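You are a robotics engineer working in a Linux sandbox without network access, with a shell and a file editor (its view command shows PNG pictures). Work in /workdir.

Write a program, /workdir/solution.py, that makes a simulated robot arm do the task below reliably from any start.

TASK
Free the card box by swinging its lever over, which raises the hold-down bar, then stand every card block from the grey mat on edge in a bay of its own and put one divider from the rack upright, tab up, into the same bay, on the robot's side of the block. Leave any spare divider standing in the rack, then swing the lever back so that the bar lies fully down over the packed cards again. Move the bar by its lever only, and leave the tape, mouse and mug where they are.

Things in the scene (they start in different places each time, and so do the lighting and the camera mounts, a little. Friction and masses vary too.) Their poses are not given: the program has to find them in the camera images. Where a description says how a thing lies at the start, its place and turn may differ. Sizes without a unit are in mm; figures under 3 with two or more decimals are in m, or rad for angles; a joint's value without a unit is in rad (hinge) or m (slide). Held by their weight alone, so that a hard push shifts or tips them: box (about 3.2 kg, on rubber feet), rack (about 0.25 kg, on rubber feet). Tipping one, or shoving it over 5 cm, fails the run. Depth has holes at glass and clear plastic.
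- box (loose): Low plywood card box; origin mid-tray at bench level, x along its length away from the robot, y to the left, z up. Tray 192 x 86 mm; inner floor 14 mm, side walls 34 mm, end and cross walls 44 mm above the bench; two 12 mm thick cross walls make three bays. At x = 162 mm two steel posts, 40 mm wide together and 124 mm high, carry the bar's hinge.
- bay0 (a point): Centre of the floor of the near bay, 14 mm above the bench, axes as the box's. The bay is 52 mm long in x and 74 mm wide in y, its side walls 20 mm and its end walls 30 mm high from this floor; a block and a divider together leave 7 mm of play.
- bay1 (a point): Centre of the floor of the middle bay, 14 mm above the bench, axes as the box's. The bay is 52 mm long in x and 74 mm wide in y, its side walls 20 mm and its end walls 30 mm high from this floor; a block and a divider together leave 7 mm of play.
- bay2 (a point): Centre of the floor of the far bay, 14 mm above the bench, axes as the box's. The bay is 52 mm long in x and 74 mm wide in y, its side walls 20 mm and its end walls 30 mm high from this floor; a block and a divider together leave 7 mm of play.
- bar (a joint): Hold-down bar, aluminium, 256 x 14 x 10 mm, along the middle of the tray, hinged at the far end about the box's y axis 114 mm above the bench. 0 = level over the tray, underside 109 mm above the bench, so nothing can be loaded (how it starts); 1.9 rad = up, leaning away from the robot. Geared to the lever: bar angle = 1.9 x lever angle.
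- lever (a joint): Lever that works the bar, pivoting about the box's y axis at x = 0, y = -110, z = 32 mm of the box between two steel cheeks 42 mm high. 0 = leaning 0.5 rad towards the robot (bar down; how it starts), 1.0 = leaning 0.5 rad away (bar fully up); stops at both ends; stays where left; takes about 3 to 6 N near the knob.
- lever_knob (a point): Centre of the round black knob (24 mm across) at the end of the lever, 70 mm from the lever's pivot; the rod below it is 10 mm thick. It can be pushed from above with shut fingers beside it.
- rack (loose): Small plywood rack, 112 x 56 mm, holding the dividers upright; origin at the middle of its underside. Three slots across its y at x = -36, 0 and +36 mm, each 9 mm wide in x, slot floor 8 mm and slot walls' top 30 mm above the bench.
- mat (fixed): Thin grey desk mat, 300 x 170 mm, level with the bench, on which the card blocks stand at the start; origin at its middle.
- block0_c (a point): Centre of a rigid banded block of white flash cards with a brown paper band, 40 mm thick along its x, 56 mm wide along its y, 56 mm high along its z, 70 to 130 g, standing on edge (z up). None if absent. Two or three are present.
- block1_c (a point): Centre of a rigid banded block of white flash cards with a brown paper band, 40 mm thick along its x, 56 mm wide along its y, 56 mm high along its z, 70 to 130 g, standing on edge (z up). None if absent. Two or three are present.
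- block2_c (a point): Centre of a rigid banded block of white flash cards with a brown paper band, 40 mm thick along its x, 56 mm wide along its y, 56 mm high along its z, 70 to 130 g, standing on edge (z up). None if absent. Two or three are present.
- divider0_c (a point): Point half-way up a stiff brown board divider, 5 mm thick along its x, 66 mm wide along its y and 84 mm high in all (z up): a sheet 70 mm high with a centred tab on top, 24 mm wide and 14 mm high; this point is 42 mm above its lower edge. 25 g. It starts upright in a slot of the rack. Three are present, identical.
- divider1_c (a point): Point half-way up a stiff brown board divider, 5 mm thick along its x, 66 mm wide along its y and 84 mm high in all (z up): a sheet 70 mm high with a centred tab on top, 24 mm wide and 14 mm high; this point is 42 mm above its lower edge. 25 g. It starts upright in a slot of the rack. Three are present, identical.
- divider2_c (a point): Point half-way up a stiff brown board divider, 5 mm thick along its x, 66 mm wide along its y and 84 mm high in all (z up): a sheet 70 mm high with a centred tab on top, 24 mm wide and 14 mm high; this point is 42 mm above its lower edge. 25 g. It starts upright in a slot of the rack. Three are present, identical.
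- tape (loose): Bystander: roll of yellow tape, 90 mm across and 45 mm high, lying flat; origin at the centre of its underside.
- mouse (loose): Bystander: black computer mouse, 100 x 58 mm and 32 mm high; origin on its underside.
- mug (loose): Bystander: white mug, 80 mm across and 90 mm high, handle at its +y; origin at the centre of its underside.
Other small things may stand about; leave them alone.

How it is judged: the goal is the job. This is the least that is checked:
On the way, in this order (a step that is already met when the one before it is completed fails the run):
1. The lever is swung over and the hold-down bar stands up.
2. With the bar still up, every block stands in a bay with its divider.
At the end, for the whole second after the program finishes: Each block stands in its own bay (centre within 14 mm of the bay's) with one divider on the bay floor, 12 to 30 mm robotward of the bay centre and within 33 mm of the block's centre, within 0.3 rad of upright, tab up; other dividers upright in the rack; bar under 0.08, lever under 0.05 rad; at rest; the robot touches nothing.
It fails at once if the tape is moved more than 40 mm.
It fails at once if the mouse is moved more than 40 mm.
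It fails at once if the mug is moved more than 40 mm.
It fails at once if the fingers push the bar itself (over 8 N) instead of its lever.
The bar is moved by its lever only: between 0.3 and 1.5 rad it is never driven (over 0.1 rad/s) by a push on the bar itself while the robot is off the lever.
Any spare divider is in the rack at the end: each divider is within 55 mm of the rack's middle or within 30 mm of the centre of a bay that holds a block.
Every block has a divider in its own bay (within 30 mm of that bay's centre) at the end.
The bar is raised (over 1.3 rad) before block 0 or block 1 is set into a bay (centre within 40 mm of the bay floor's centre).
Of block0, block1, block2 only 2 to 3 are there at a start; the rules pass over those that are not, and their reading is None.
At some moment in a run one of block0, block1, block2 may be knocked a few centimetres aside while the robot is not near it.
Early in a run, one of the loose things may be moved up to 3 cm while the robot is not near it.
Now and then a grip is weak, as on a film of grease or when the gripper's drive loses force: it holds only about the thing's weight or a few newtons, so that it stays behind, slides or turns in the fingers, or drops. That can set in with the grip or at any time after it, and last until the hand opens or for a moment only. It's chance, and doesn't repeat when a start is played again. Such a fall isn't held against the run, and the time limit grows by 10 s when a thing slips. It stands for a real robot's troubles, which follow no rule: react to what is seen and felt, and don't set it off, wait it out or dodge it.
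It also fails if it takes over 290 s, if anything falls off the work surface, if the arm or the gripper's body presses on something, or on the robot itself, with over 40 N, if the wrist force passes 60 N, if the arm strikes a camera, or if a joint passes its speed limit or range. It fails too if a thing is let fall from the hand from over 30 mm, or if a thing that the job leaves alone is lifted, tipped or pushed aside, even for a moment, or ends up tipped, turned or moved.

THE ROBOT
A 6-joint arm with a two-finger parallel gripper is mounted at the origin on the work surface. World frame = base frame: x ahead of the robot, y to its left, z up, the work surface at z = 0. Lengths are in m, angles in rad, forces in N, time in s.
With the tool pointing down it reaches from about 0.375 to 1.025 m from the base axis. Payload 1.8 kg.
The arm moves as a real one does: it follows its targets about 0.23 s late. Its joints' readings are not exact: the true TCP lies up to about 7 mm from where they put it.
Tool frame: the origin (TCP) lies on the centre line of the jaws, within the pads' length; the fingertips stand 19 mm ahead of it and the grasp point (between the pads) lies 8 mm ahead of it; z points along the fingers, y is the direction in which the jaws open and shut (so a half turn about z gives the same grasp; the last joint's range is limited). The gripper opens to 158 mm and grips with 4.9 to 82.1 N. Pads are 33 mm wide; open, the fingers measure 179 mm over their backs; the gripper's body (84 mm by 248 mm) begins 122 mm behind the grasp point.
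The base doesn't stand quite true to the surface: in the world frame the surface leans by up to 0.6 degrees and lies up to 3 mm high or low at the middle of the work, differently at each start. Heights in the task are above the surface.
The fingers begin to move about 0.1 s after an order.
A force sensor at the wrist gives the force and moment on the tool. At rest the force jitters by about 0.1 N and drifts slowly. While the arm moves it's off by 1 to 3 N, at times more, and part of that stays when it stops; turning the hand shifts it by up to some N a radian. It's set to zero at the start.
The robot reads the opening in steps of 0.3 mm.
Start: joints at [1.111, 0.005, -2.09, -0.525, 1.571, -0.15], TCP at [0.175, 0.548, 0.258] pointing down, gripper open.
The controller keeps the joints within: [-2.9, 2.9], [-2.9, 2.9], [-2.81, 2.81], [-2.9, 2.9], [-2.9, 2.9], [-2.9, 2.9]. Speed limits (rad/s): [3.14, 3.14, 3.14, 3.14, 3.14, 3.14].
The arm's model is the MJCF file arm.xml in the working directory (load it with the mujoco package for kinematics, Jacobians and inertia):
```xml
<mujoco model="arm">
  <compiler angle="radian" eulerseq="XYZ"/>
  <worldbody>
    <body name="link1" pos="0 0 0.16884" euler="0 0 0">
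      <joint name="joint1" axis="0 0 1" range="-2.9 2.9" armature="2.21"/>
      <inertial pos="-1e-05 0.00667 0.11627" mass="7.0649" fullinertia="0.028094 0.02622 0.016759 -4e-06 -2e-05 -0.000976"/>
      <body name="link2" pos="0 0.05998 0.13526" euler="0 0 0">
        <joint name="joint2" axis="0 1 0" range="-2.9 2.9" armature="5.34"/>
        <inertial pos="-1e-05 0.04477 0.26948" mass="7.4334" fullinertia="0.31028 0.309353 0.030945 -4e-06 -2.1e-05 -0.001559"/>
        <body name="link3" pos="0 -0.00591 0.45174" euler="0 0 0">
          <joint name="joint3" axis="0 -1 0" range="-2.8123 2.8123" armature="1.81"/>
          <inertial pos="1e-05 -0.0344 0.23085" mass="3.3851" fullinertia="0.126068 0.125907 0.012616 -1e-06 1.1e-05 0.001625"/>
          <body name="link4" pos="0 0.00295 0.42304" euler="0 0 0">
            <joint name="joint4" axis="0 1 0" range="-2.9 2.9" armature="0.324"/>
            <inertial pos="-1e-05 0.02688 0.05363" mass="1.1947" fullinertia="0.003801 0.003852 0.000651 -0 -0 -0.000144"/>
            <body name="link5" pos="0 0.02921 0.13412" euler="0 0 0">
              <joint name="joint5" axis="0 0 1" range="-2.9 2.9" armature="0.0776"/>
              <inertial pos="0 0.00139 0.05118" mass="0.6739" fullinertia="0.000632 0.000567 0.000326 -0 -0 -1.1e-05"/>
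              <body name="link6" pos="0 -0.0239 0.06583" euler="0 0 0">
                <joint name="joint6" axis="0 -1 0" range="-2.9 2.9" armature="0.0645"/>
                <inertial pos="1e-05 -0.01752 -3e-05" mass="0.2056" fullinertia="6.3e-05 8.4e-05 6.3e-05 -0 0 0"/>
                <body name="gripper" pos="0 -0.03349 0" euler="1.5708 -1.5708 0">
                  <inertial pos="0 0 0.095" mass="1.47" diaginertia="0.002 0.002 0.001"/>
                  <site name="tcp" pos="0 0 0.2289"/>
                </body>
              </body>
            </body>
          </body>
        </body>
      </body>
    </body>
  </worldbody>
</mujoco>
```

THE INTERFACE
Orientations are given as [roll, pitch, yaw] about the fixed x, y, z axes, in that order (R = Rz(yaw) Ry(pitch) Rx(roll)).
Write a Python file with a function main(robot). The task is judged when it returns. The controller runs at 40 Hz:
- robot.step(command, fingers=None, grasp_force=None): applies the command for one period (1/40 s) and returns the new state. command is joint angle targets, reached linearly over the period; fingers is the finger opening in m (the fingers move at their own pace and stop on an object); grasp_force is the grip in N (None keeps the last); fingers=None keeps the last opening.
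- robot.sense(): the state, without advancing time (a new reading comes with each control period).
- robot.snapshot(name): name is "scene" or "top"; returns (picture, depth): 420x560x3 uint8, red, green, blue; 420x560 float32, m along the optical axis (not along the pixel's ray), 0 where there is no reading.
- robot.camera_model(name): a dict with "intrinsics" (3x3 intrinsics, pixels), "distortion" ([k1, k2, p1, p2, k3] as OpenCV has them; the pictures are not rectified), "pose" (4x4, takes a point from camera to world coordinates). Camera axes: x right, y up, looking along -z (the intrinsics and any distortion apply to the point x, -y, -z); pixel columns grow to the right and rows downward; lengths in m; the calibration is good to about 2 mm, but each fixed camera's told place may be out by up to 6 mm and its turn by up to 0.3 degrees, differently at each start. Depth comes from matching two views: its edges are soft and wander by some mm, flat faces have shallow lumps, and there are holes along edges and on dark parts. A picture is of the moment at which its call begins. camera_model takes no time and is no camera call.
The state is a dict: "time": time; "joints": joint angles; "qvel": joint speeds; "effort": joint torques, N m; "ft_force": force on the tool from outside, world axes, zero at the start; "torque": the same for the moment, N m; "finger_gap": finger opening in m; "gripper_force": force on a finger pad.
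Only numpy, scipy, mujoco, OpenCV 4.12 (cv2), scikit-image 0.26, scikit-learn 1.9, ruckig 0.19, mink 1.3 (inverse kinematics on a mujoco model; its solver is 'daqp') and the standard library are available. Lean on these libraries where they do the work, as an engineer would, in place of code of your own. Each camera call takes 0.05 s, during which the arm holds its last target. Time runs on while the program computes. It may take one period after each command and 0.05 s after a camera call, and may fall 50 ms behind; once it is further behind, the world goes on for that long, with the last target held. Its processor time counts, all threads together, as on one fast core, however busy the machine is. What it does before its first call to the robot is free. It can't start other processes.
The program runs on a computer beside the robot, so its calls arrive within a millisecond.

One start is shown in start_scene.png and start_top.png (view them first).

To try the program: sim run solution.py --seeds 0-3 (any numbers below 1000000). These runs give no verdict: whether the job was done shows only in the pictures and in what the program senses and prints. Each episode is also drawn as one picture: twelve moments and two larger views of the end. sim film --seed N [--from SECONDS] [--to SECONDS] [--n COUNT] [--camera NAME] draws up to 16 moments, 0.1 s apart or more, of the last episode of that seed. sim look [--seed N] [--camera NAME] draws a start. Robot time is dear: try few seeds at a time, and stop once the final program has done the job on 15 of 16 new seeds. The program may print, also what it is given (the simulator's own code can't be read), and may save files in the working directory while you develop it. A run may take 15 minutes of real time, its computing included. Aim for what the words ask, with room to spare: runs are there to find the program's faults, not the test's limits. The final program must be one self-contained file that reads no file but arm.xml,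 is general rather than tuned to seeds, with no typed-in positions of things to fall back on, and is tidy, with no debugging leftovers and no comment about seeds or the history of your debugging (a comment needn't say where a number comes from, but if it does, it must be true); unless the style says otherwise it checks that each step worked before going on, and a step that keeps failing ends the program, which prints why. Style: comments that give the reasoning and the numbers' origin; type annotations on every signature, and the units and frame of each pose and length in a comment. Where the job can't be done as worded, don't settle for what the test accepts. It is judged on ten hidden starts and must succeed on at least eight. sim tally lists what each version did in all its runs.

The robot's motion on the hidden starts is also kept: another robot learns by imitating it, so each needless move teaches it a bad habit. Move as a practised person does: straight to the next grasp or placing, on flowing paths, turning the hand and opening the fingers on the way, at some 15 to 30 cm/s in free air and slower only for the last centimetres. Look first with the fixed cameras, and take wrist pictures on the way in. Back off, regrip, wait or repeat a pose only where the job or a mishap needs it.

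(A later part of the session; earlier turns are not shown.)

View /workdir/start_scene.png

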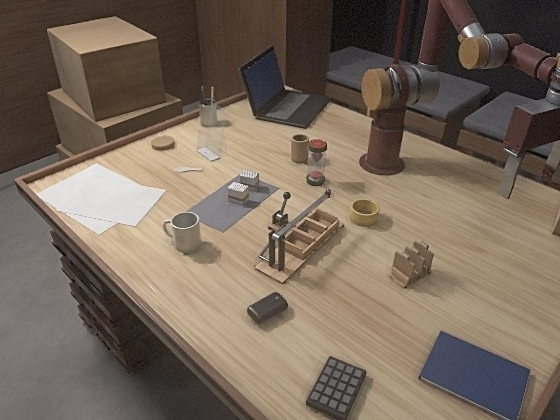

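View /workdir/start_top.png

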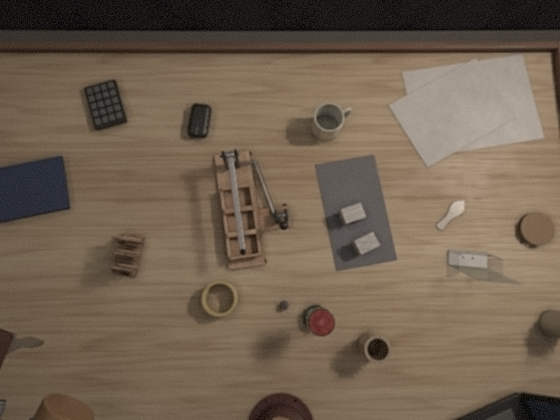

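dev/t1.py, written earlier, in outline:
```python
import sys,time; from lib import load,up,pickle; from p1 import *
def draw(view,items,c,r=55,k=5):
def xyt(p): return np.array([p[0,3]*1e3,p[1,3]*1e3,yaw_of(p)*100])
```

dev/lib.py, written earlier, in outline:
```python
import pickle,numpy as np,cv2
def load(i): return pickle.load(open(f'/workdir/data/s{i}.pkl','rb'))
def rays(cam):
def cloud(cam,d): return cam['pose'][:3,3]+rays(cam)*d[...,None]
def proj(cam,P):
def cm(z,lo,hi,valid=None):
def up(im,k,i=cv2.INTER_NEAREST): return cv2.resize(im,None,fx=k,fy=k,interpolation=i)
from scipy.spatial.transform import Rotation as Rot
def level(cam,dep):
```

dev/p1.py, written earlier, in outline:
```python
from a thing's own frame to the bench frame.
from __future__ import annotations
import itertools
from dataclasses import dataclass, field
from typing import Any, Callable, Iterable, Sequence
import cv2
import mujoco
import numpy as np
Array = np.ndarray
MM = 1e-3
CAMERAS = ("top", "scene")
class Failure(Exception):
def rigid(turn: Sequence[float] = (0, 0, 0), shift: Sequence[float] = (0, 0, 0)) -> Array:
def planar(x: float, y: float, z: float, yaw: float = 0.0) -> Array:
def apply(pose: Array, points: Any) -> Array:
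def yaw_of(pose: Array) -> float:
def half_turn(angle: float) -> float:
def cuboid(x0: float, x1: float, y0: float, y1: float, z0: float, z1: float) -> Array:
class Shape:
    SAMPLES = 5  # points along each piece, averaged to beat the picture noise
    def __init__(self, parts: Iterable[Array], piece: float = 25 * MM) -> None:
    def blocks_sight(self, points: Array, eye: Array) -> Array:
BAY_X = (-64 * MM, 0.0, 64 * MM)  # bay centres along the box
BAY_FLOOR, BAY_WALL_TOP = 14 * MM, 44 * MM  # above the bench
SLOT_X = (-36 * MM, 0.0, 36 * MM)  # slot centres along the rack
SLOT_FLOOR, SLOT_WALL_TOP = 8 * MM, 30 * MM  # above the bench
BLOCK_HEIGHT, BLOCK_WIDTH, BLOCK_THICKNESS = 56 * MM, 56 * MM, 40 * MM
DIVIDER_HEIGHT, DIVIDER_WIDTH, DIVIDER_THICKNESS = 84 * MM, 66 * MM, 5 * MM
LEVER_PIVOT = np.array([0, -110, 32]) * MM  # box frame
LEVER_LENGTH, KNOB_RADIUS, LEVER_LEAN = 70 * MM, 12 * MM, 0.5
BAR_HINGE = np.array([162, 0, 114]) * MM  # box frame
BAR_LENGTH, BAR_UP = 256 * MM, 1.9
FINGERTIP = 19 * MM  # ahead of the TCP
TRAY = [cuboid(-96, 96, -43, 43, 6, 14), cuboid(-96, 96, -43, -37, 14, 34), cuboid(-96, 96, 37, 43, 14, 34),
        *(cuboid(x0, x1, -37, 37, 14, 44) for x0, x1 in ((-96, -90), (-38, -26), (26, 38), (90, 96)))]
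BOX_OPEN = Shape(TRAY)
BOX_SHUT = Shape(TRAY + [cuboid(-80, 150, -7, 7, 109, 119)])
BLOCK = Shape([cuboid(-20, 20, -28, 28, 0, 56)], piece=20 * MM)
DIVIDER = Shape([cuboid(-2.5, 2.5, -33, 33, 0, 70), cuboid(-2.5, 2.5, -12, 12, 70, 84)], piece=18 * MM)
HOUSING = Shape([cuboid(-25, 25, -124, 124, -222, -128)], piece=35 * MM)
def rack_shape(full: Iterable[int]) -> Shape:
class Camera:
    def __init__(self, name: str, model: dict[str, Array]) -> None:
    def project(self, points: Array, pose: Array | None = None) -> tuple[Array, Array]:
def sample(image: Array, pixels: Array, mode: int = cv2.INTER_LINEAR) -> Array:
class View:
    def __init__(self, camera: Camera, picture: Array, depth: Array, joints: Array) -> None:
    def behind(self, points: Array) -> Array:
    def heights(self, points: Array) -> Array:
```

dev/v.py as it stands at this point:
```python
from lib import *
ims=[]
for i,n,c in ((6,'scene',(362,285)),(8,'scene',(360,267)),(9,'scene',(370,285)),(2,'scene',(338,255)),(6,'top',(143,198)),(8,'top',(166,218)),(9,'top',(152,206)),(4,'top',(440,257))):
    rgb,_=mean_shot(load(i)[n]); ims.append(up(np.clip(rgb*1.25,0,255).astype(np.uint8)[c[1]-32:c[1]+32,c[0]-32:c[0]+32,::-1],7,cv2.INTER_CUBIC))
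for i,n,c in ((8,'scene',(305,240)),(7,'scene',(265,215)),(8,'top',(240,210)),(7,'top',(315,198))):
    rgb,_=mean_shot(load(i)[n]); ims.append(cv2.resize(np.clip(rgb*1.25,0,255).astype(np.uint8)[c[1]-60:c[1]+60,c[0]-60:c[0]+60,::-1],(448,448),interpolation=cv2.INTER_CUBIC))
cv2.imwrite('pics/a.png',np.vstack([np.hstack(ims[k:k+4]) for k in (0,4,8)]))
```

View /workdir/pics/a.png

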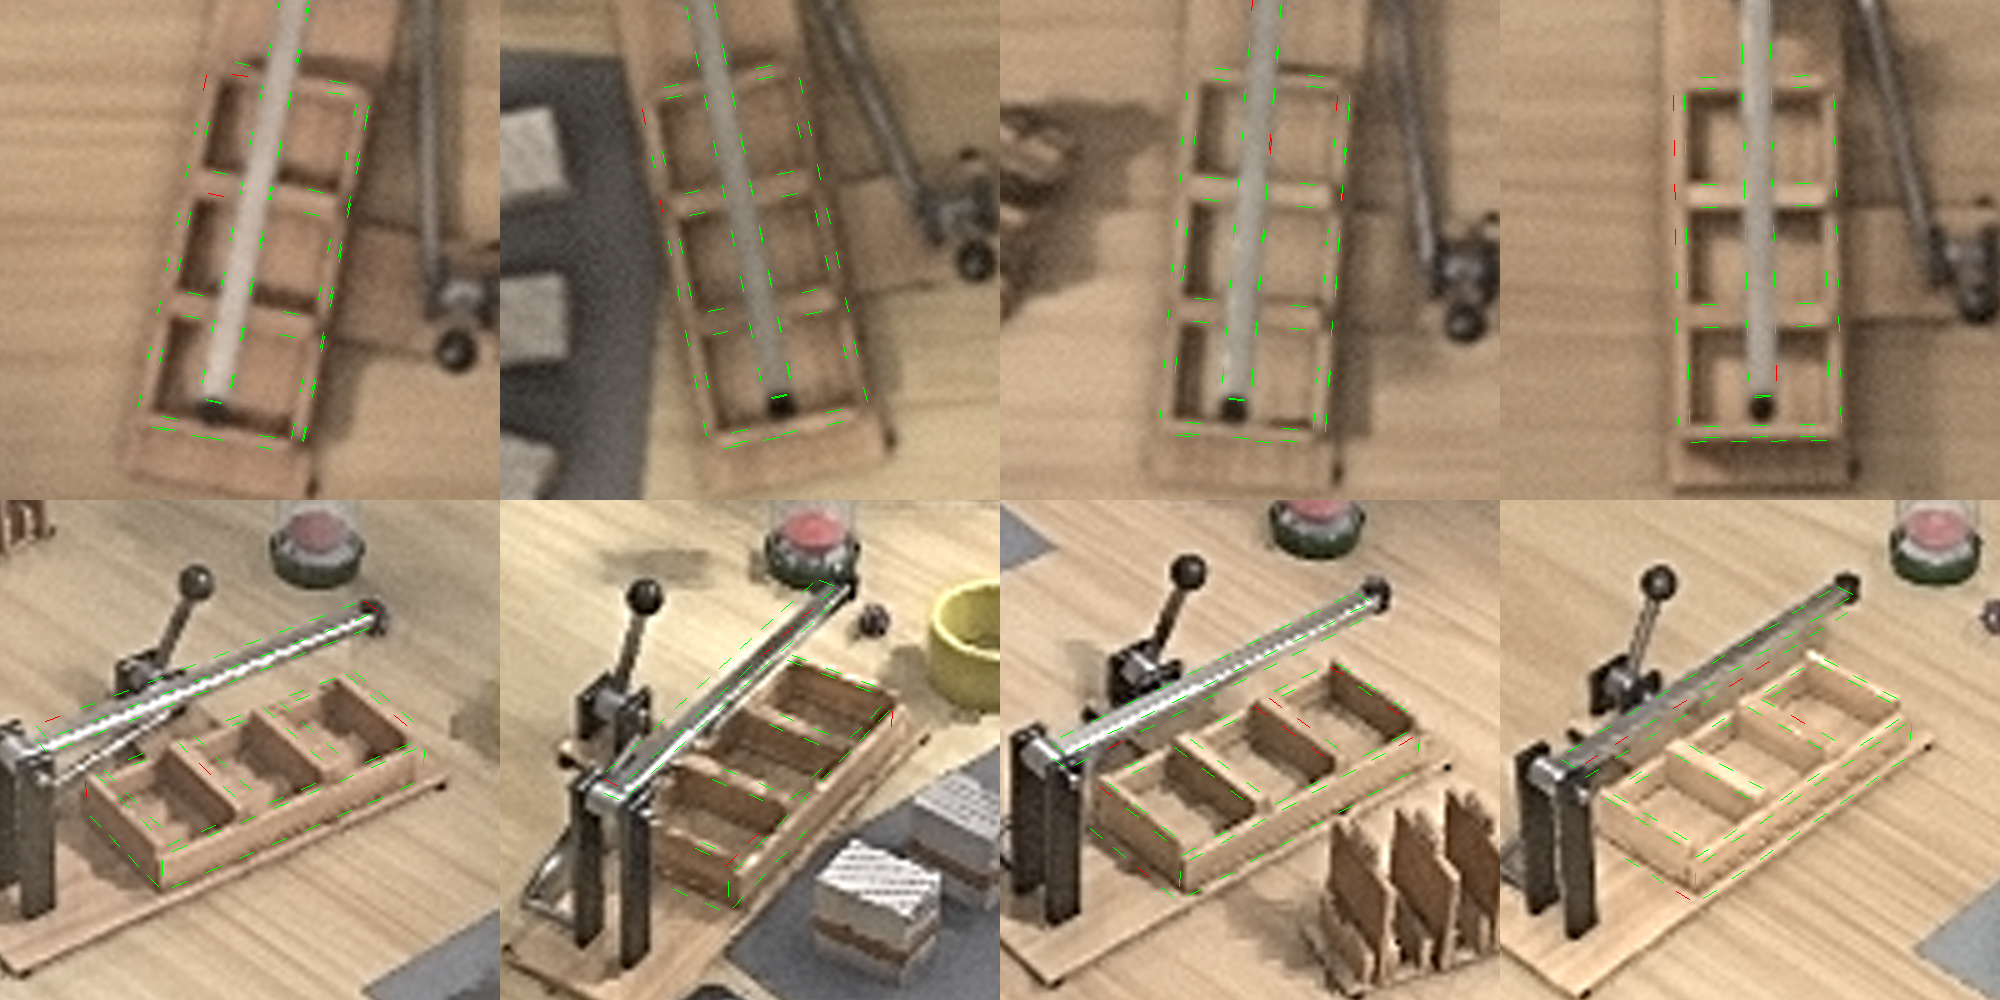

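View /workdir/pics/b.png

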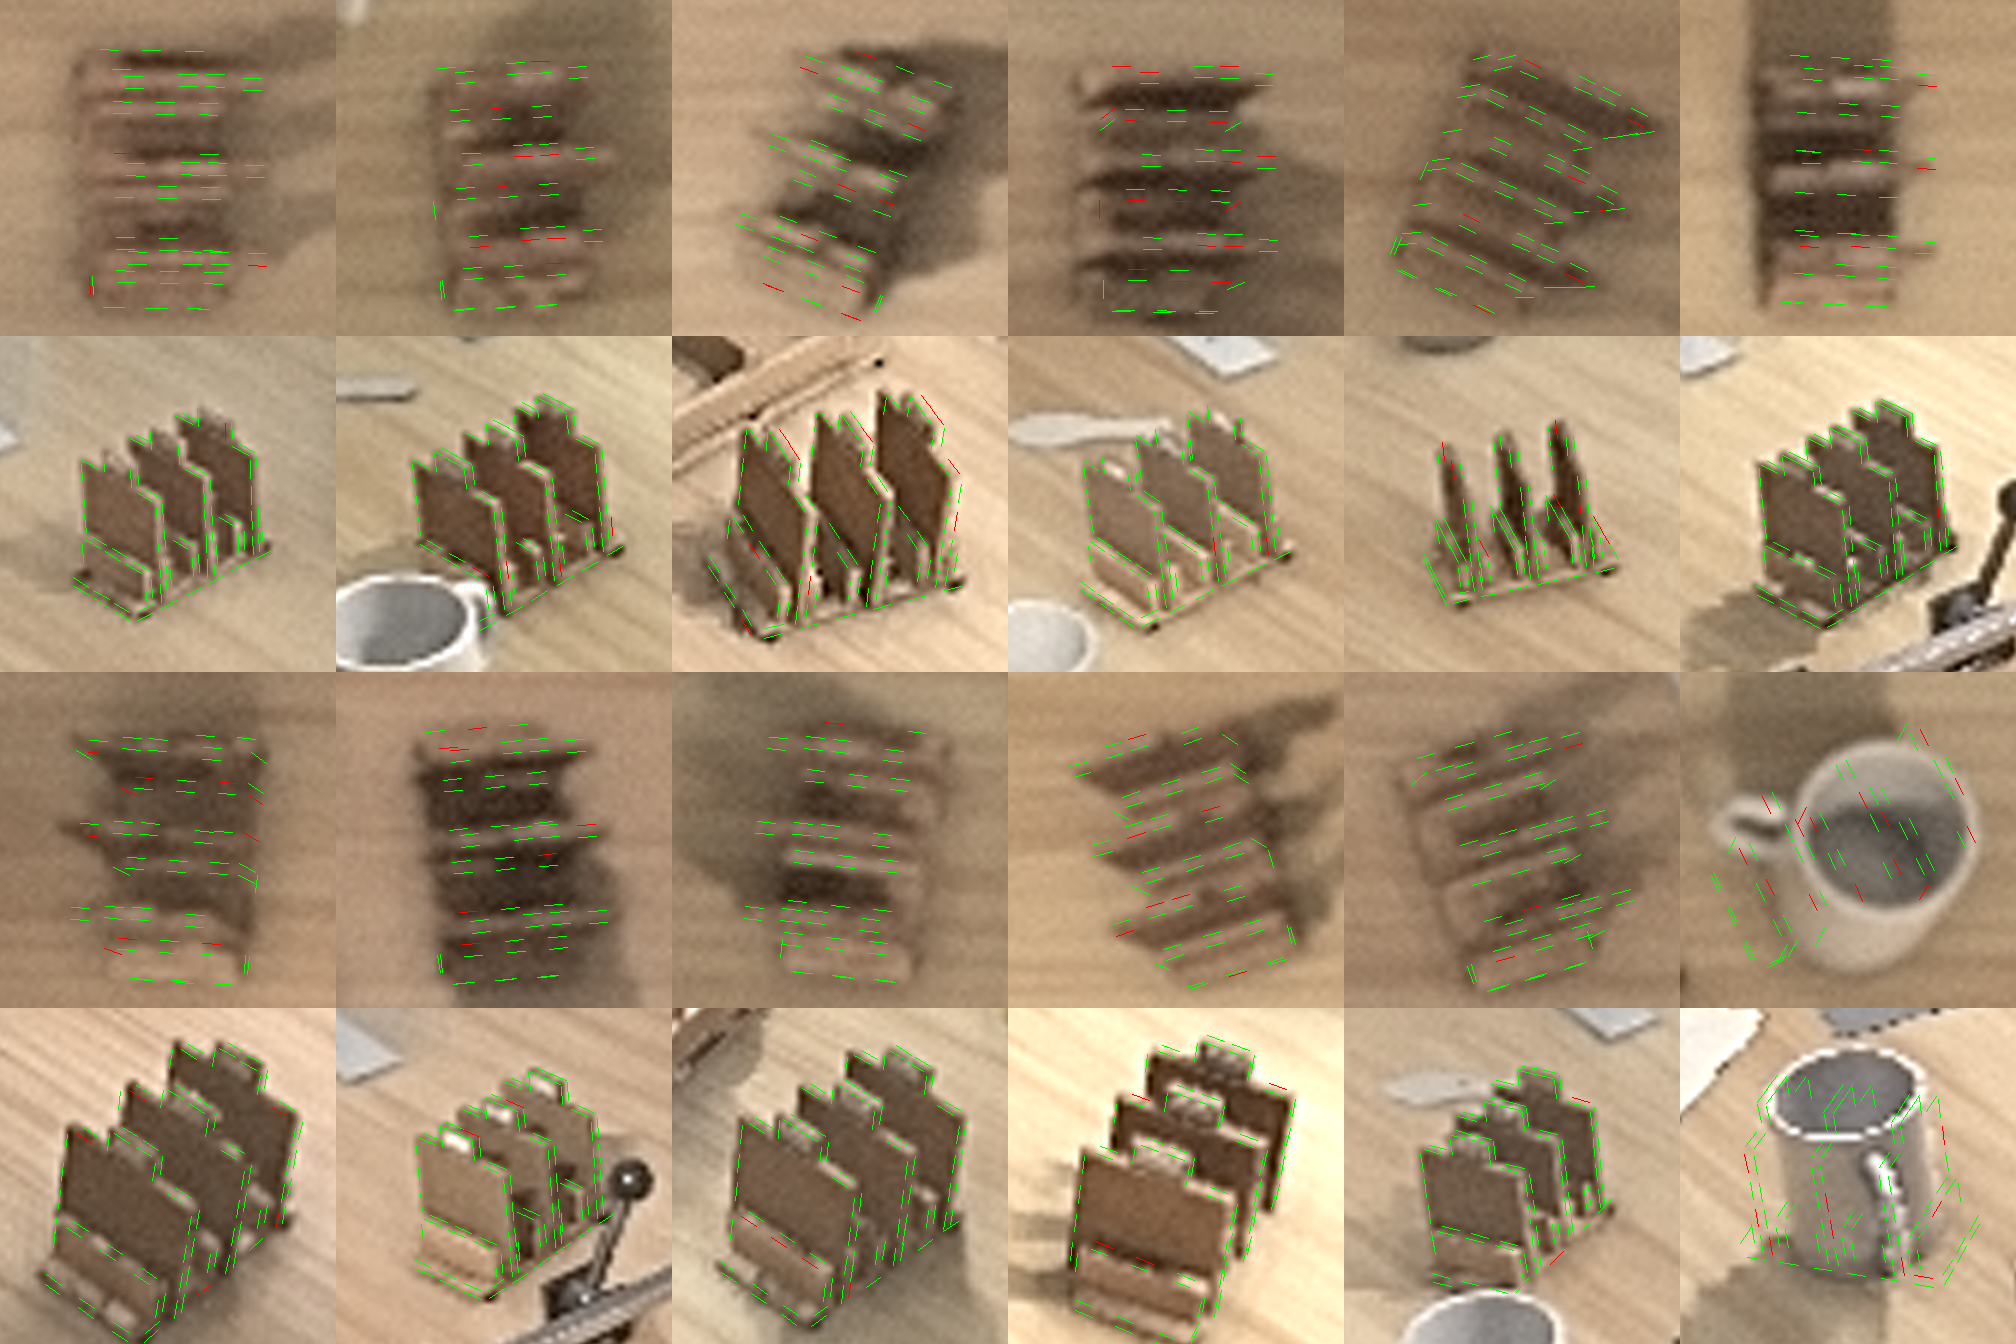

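```bash
cd /workdir; cat > dev/v.py <<'E'
from t1 import *
from lib import cm,mean_shot
O={};ims=[]
for i in range(12):
    d=load(i); cams={n:Camera(n,d[n+'_cam']) for n in CAMERAS}; cal=Calibration(cams,Kinematics())
    V=[View(cams[n],*d[n][0],d['state']['joints']) for n in CAMERAS]
    for v in V: cal.see_bench(v)
    box,sb=search(V[:1],BOX_SHUT,np.array([.55,0,0]),(.15,.2),np.arange(-.6,.61,.06),(.026,.06))[0]
    for v in V:
        q,s=search([v],BOX_SHUT,box[:3,3],(.02,.02),yaw_of(box)+np.linspace(-.06,.06,5),(.026,.06))[0]
        f=fit([Edges(v,BOX_SHUT,q)],q,{0:.006,1:.006,5:.04})
        rgb=mean_shot(d[v.camera.name])[0]
        a,b=np.meshgrid(np.arange(-140,220,.5),np.arange(-70,130,.5))
        pl={'z6':(a,-b,6+0*a),'z44':(a,-b,44+0*a),'z34':(a,-b,34+0*a)} if v is V[0] else {'z6':(a,-b,6+0*a),'z44':(a,-b,44+0*a),'y43':(a,43+0*a,70-b),'y20':(a,20+0*a,70-b),'x170':(172+0*a,a,70-b)}
        for k,P in pl.items(): O.setdefault(v.camera.name+k,[]).append(sample(rgb,v.camera.project(apply(f,np.stack(P,-1)*MM))[0]))
    if i in(11,0,5):
        c={11:(200,265),0:(390,253),5:(372,225)}[i]; u,w=np.meshgrid(np.arange(560),np.arange(420)); P=apply(V[0].camera.pose,V[0].camera.rays*V[0].depth[...,None])
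        ims.append(cv2.resize(cm(P[...,2],0,.1,V[0].depth>0)[c[1]-33:c[1]+33,c[0]-20:c[0]+20],(240,400),interpolation=0))
out=[]
for k,L in O.items():
    im=np.clip(np.mean(L,0)*1.4,0,255).astype(np.uint8)[...,::-1].copy(); im[20::40,::40]=(0,255,0); im[21::40,::40]=(0,255,0); im[140,::4]=(255,0,0); im[::4,280]=(255,0,0); cv2.putText(im,k,(5,15),0,.6,(255,255,255)); out.append(im)
out.append(np.hstack(ims))
cv2.imwrite('pics/a.png',np.vstack([np.hstack(out[k:k+3]) for k in (0,3,6)]))
E
python dev/v.py
```

View /workdir/pics/a.png

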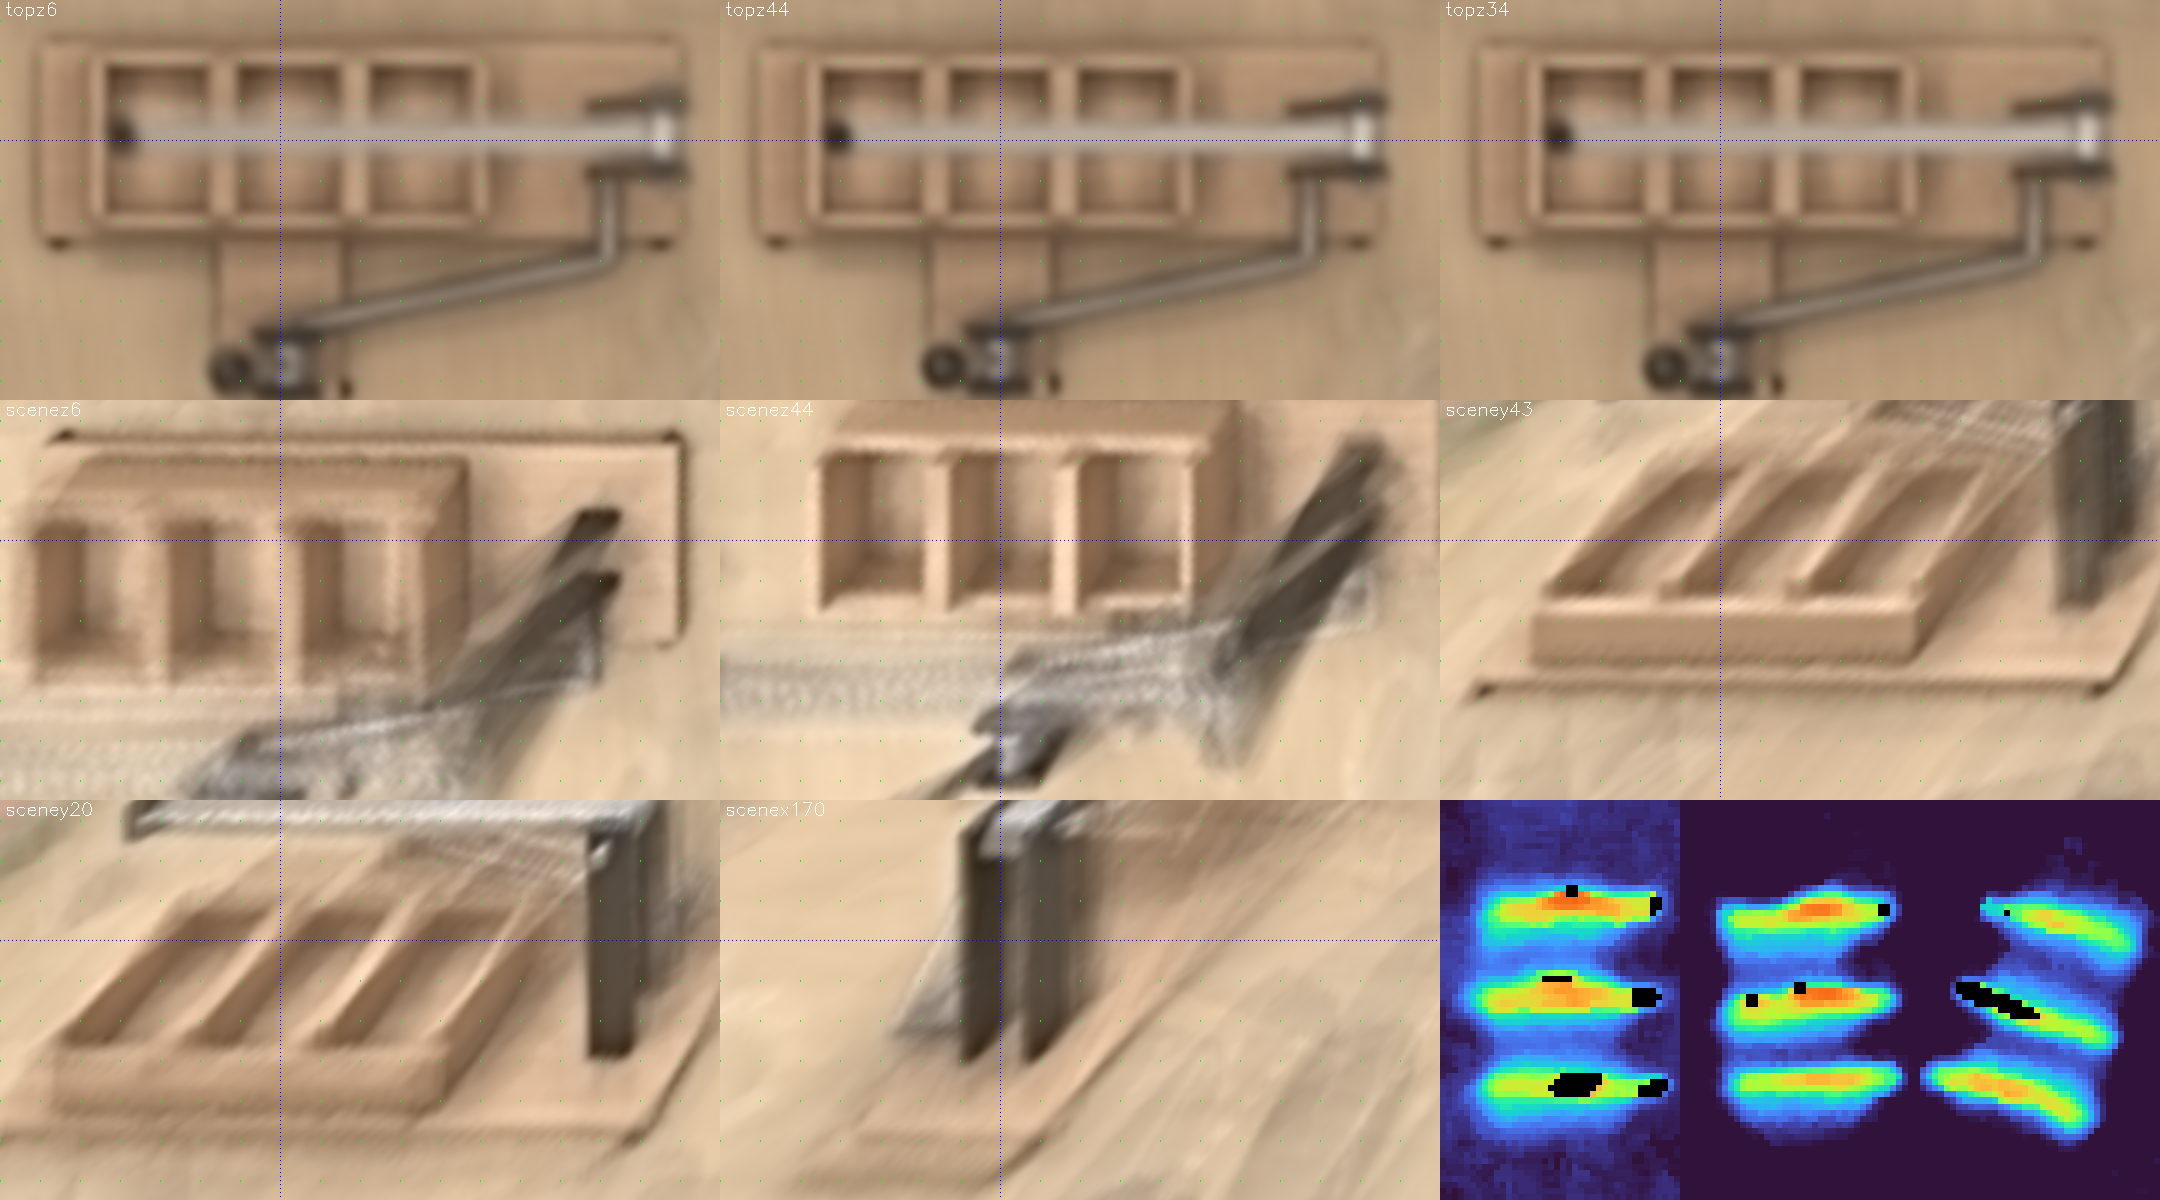

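```bash
cd /workdir; cat > dev/dims.py <<'E'
from t1 import *
def loc(v,sh,p,band,reach=.02,dy=.12):
    q,s=search(v,sh,p[:3,3],(reach,reach),yaw_of(p)+np.linspace(-dy,dy,5),band)[0]
    E=[Edges(x,sh,q) for x in v]; return fit(E,q,{0:.006,1:.006,5:dy/1.5}),E
def prep(d,V,cal):
    for v in V: cal.see_bench(v)
    for b,s in search(V[:1],BLOCK,np.array([.6,0,0]),(.33,.6),np.arange(-1.5,1.6,.2),(.034,.07),3):
        if s>.6:
            r=[loc([v],BLOCK,b,(.034,.07),dy=.2) for v in V]; cal.see_thing(r[0][1]+r[1][1],r[0][0])
def mk(D):
    return Shape([cuboid(-96,96,-43,43,D['pz'],14),cuboid(-96,96,-43,-37,14,34),cuboid(-96,96,37,43,14,34)]+TRAY[3:]+[cuboid(-80,150,-7,7,109,119),cuboid(D['px0'],D['px1'],-D['py'],D['py'],D['pz0'],D['pz']),cuboid(162-D['qx'],162+D['qx'],D['qy'],20,D['pz'],124),cuboid(162-D['qx'],162+D['qx'],-20,-D['qy'],D['pz'],124)])
S=[]
D=dict(pz=6,pz0=2,px0=-120,px1=200,py=50,qx=10,qy=11)
for i in range(12):
    d=load(i); cams={n:Camera(n,d[n+'_cam']) for n in CAMERAS}; cal=Calibration(cams,Kinematics())
    V=[View(cams[n],np.mean([x[0] for x in d[n]],0),d[n][0][1],d['state']['joints']) for n in CAMERAS]; prep(d,V,cal)
    c=search(V[:1],mk(D),np.array([.6,0,0]),(.3,.6),np.arange(-.6,.61,.06),(.026,.06),3); box=c[0][0]
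    r=[loc([v],mk(D),box,(.026,.06),dy=.06) for v in V]; print([round(x[1],2) for x in c],xyt(r[1][0])-xyt(r[0][0])); cal.see_thing(r[0][1]+r[1][1],r[0][0])
    S.append([V,loc(V,mk(D),box,(.026,.06),dy=.06)[0]])
    rk=search(V,rack_shape(range(3)),np.array([.6,0,0]),(.33,.6),np.arange(-1.5,1.6,.12),(.042,.11),2); print('   rack',xyt(rk[0][0]),[round(x[1],2) for x in rk])
def sc(D):
    sh=mk(D); E=[Edges(v,sh,p) for V,p in S for v in V]; return sum(e.support(np.zeros(len(e.points))) for e in E)/sum(len(e.points) for e in E)
for it in range(2):
    for k in D:
        c=D[k]+np.arange(-4,4.1,1.); c=c[c>=0] if k=='pz0' else c; s=[sc({**D,k:x}) if not(k=='pz' and x<=D['pz0']) and not (k=='pz0' and x>=D['pz']) else 0 for x in c]; D[k]=c[np.argmax(s)]; print(k,D[k],(np.array(s)-max(s))*1e3)
    for x in S: x[1]=fit([Edges(v,mk(D),x[1]) for v in x[0]],x[1],{0:.003,1:.003,5:.02})
E
python dev/dims.py
cat > dev/dims2.py <<'E'
from t1 import *
import p1
d=pickle.load(open('data/g_3.pkl','rb'))
exec(open('dev/dims.py').read().split('S=[]')[0])
D=dict(x0=-25,x1=25,y=124,z0=-222,z1=-128)
mh=lambda D:Shape([cuboid(D['x0'],D['x1'],-D['y'],D['y'],D['z0'],D['z1'])],piece=.035)
for it in range(4):
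    p1.HOUSING=mh(D)
    cams={n:Camera(n,d['cams'][n]) for n in CAMERAS}; cal=Calibration(cams,Kinematics())
    W=[[View(cams[n],*sh[n][0],s['joints']) for n in CAMERAS] for s,sh in d['shots']]
    prep(d,W[0],cal)
    for k,V in enumerate(W[1:]):
        for v in V:
            a=cal.tool(v.joints); ok=cal.see_hand(v,.014 if k==0 else .005); 
            if it==3: print(k,v.camera.name,ok,(cal.tool(v.joints)-a)[:3,3]*1e3)
    # mean signed residual per edge class
    rows=[];res=[]
    for V in W[1:]:
        for v in V:
            T=cal.tool(v.joints); e=Edges(v,mh(D),T); e.match(np.zeros(len(e.points))); P=e.points.copy(); J=[]
            for ax,m,sg in ((0,P[:,0]<D['x0']*MM+1e-5,1),(0,P[:,0]>D['x1']*MM-1e-5,1),(1,abs(P[:,1])>D['y']*MM-1e-5,np.sign(P[:,1])),(2,P[:,2]<D['z0']*MM+1e-5,1),(2,P[:,2]>D['z1']*MM-1e-5,1)):
                e.points=P.copy(); e.points[:,ax]+=m*sg*MM; J.append(e.offsets(T))
            e.points=P; J=np.array(J).T-e.offsets(T)[:,None]; rows.append(J*e.weight[:,None]); res.append(e.misfit(T))
    st=robust_step(np.concatenate(res),np.vstack(rows),np.eye(5)*.01)[0]
    for k,x in zip(D,st): D[k]+=x
    print({k:round(float(x),1) for k,x in D.items()},np.median(abs(np.concatenate(res))))
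print(cal.errors*1e3); print(np.sqrt(np.diag(cal.covariance))*1e3)
cv2.imwrite('pics/a.png',np.vstack([np.hstack([draw(V[j],[(p1.HOUSING,cal.tool(V[j].joints))],apply(cal.tool(V[j].joints),[0,0,-.17]),r=80,k=3) for V in W[a:a+4]]) for j in (0,1) for a in (1,5)]))
E
python dev/dims2.py
```

View /workdir/pics/a.png

```text
[0.33, 0.25, 0.23] [-1.81 -4.18  0.18]
   rack [ 429. -285.   -6.] [0.57, 0.42]
[0.37, 0.27, 0.25] [-0.08 -0.8  -0.22]
   rack [ 576. -246.    6.] [0.67, 0.4]
[0.4, 0.29, 0.28] [-2.74 -3.16  3.33]
   rack [534. 228. -30.] [0.58, 0.42]
[0.35, 0.27, 0.23] [ 0.44 -2.38 -0.49]
   rack [ 594. -327.    6.] [0.65, 0.41]
[0.34, 0.25, 0.24] [-0.79  0.54  0.55]
   rack [ 429. -435.  -42.] [0.62, 0.42]
[0.4, 0.31, 0.24] [ 3.65 -0.4  -0.55]
   rack [ 504. -231.    6.] [0.62, 0.4]
[0.38, 0.29, 0.26] [-0.37  0.52 -0.32]
   rack [579. 369.  -6.] [0.68, 0.44]
[0.36, 0.25, 0.23] [-0.91 -2.04 -0.16]
   rack [ 489. -264.    6.] [0.62, 0.41]
[0.43, 0.3, 0.3] [-0.61  0.55  0.47]
   rack [516. 297.  -6.] [0.62, 0.43]
[0.38, 0.27, 0.26] [-1.44 -0.74  1.23]
   rack [570. 366.  30.] [0.7, 0.46]
[0.36, 0.3, 0.26] [-0.02 -0.32 -1.82]
   rack [ 618. -333.   42.] [0.59, 0.4]
[0.41, 0.33, 0.25] [ 0.63  1.87 -0.62]
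   rack [387. 234. -18.] [0.46, 0.4]
pz 8.0 [-564.72  -20.9   -16.14   -9.79   -6.4    -3.92    0.     -1.31   -3.4 ]
pz0 0.0 [  0.    -1.33  -2.35  -8.15 -11.29  -9.1   -9.65]
px0 -119.0 [-1.39 -3.87 -3.77 -1.73 -0.16  0.   -0.87 -3.76 -6.9 ]
px1 200.0 [-3.32 -1.7  -1.78 -1.05  0.   -0.74 -1.03 -3.38 -4.61]
py 49.0 [ -3.19  -7.94  -4.68   0.    -0.93  -2.44  -6.27 -11.83 -13.19]
qx 10.0 [-11.68  -8.07  -4.78  -2.08   0.    -0.    -2.62  -7.8  -13.7 ]
qy 13.0 [-10.82  -9.12  -3.72  -2.34  -0.81  -0.42   0.    -0.56  -1.83]
pz 7.0 [-12.81  -6.57  -2.17   0.    -1.29  -4.05  -7.24  -8.43  -8.41]
pz0 0.0 [  0.    -2.61  -8.5  -13.58 -11.44]
px0 -119.0 [-4.3  -4.35 -1.93 -0.11  0.   -1.3  -4.11 -7.27 -8.47]
px1 200.0 [-1.59 -0.79 -1.63 -1.19  0.   -1.08 -2.48 -4.29 -3.81]
py 49.0 [ -2.36  -9.11  -6.85  -3.6    0.    -2.12  -6.65 -13.79 -15.02]
qx 11.0 [-17.26 -11.84  -7.35  -4.48  -1.26   0.    -1.17  -5.14 -11.55]
qy 13.0 [-7.79 -4.52 -1.74 -0.54  0.   -0.2  -1.79 -2.79 -1.95]
{'x0': -25.1, 'x1': 24.8, 'y': 123.6, 'z0': -222.8, 'z1': -126.9} 0.6167531681054133
{'x0': -24.9, 'x1': 24.9, 'y': 123.5, 'z0': -223.1, 'z1': -126.6} 0.5244343356119872
{'x0': -25.0, 'x1': 24.9, 'y': 123.5, 'z0': -223.4, 'z1': -126.8} 0.5273988969963443
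0 top True [-3.58 -1.04 -3.47]
0 scene True [ 0.26 -0.52  4.34]
1 top True [0.3  0.41 0.22]
1 scene True [-0.03 -0.14  0.37]
2 top True [0.7  0.43 0.3 ]
2 scene True [-0.06  0.   -0.12]
3 top True [ 0.63 -0.37  0.21]
3 scene True [-0.33  0.35  0.13]
4 top True [ 0.   -0.42  0.19]
4 scene True [-0.    0.05 -0.01]
5 top True [-0.49 -0.29 -0.15]
5 scene True [ 0.04  0.05 -0.29]
6 top True [ 0.78 -0.03  0.1 ]
6 scene True [ 0.16  0.73 -1.38]
7 top False [0. 0. 0.]
7 scene True [-0.29  0.2   0.22]
{'x0': -25.0, 'x1': 24.9, 'y': 123.4, 'z0': -223.6, 'z1': -127.1} 0.5220895596563142
[ 1.81 -1.69  0.05 -1.01  1.55  3.03  0.13  0.53 -0.05 -0.91  0.72  0.13  1.19  1.5  -1.95  0.06  0.97  1.35  0.9   8.3   6.1   2.26  0.28  1.03  0.81  0.55]
[1.49 1.12 1.31 1.3  1.44 1.26 1.06 1.2  1.25 1.92 1.76 1.39 1.3  1.67 1.63 2.27 1.45 1.05 0.87 1.44 1.25 0.84 1.   0.88 0.86 1.  ]
```

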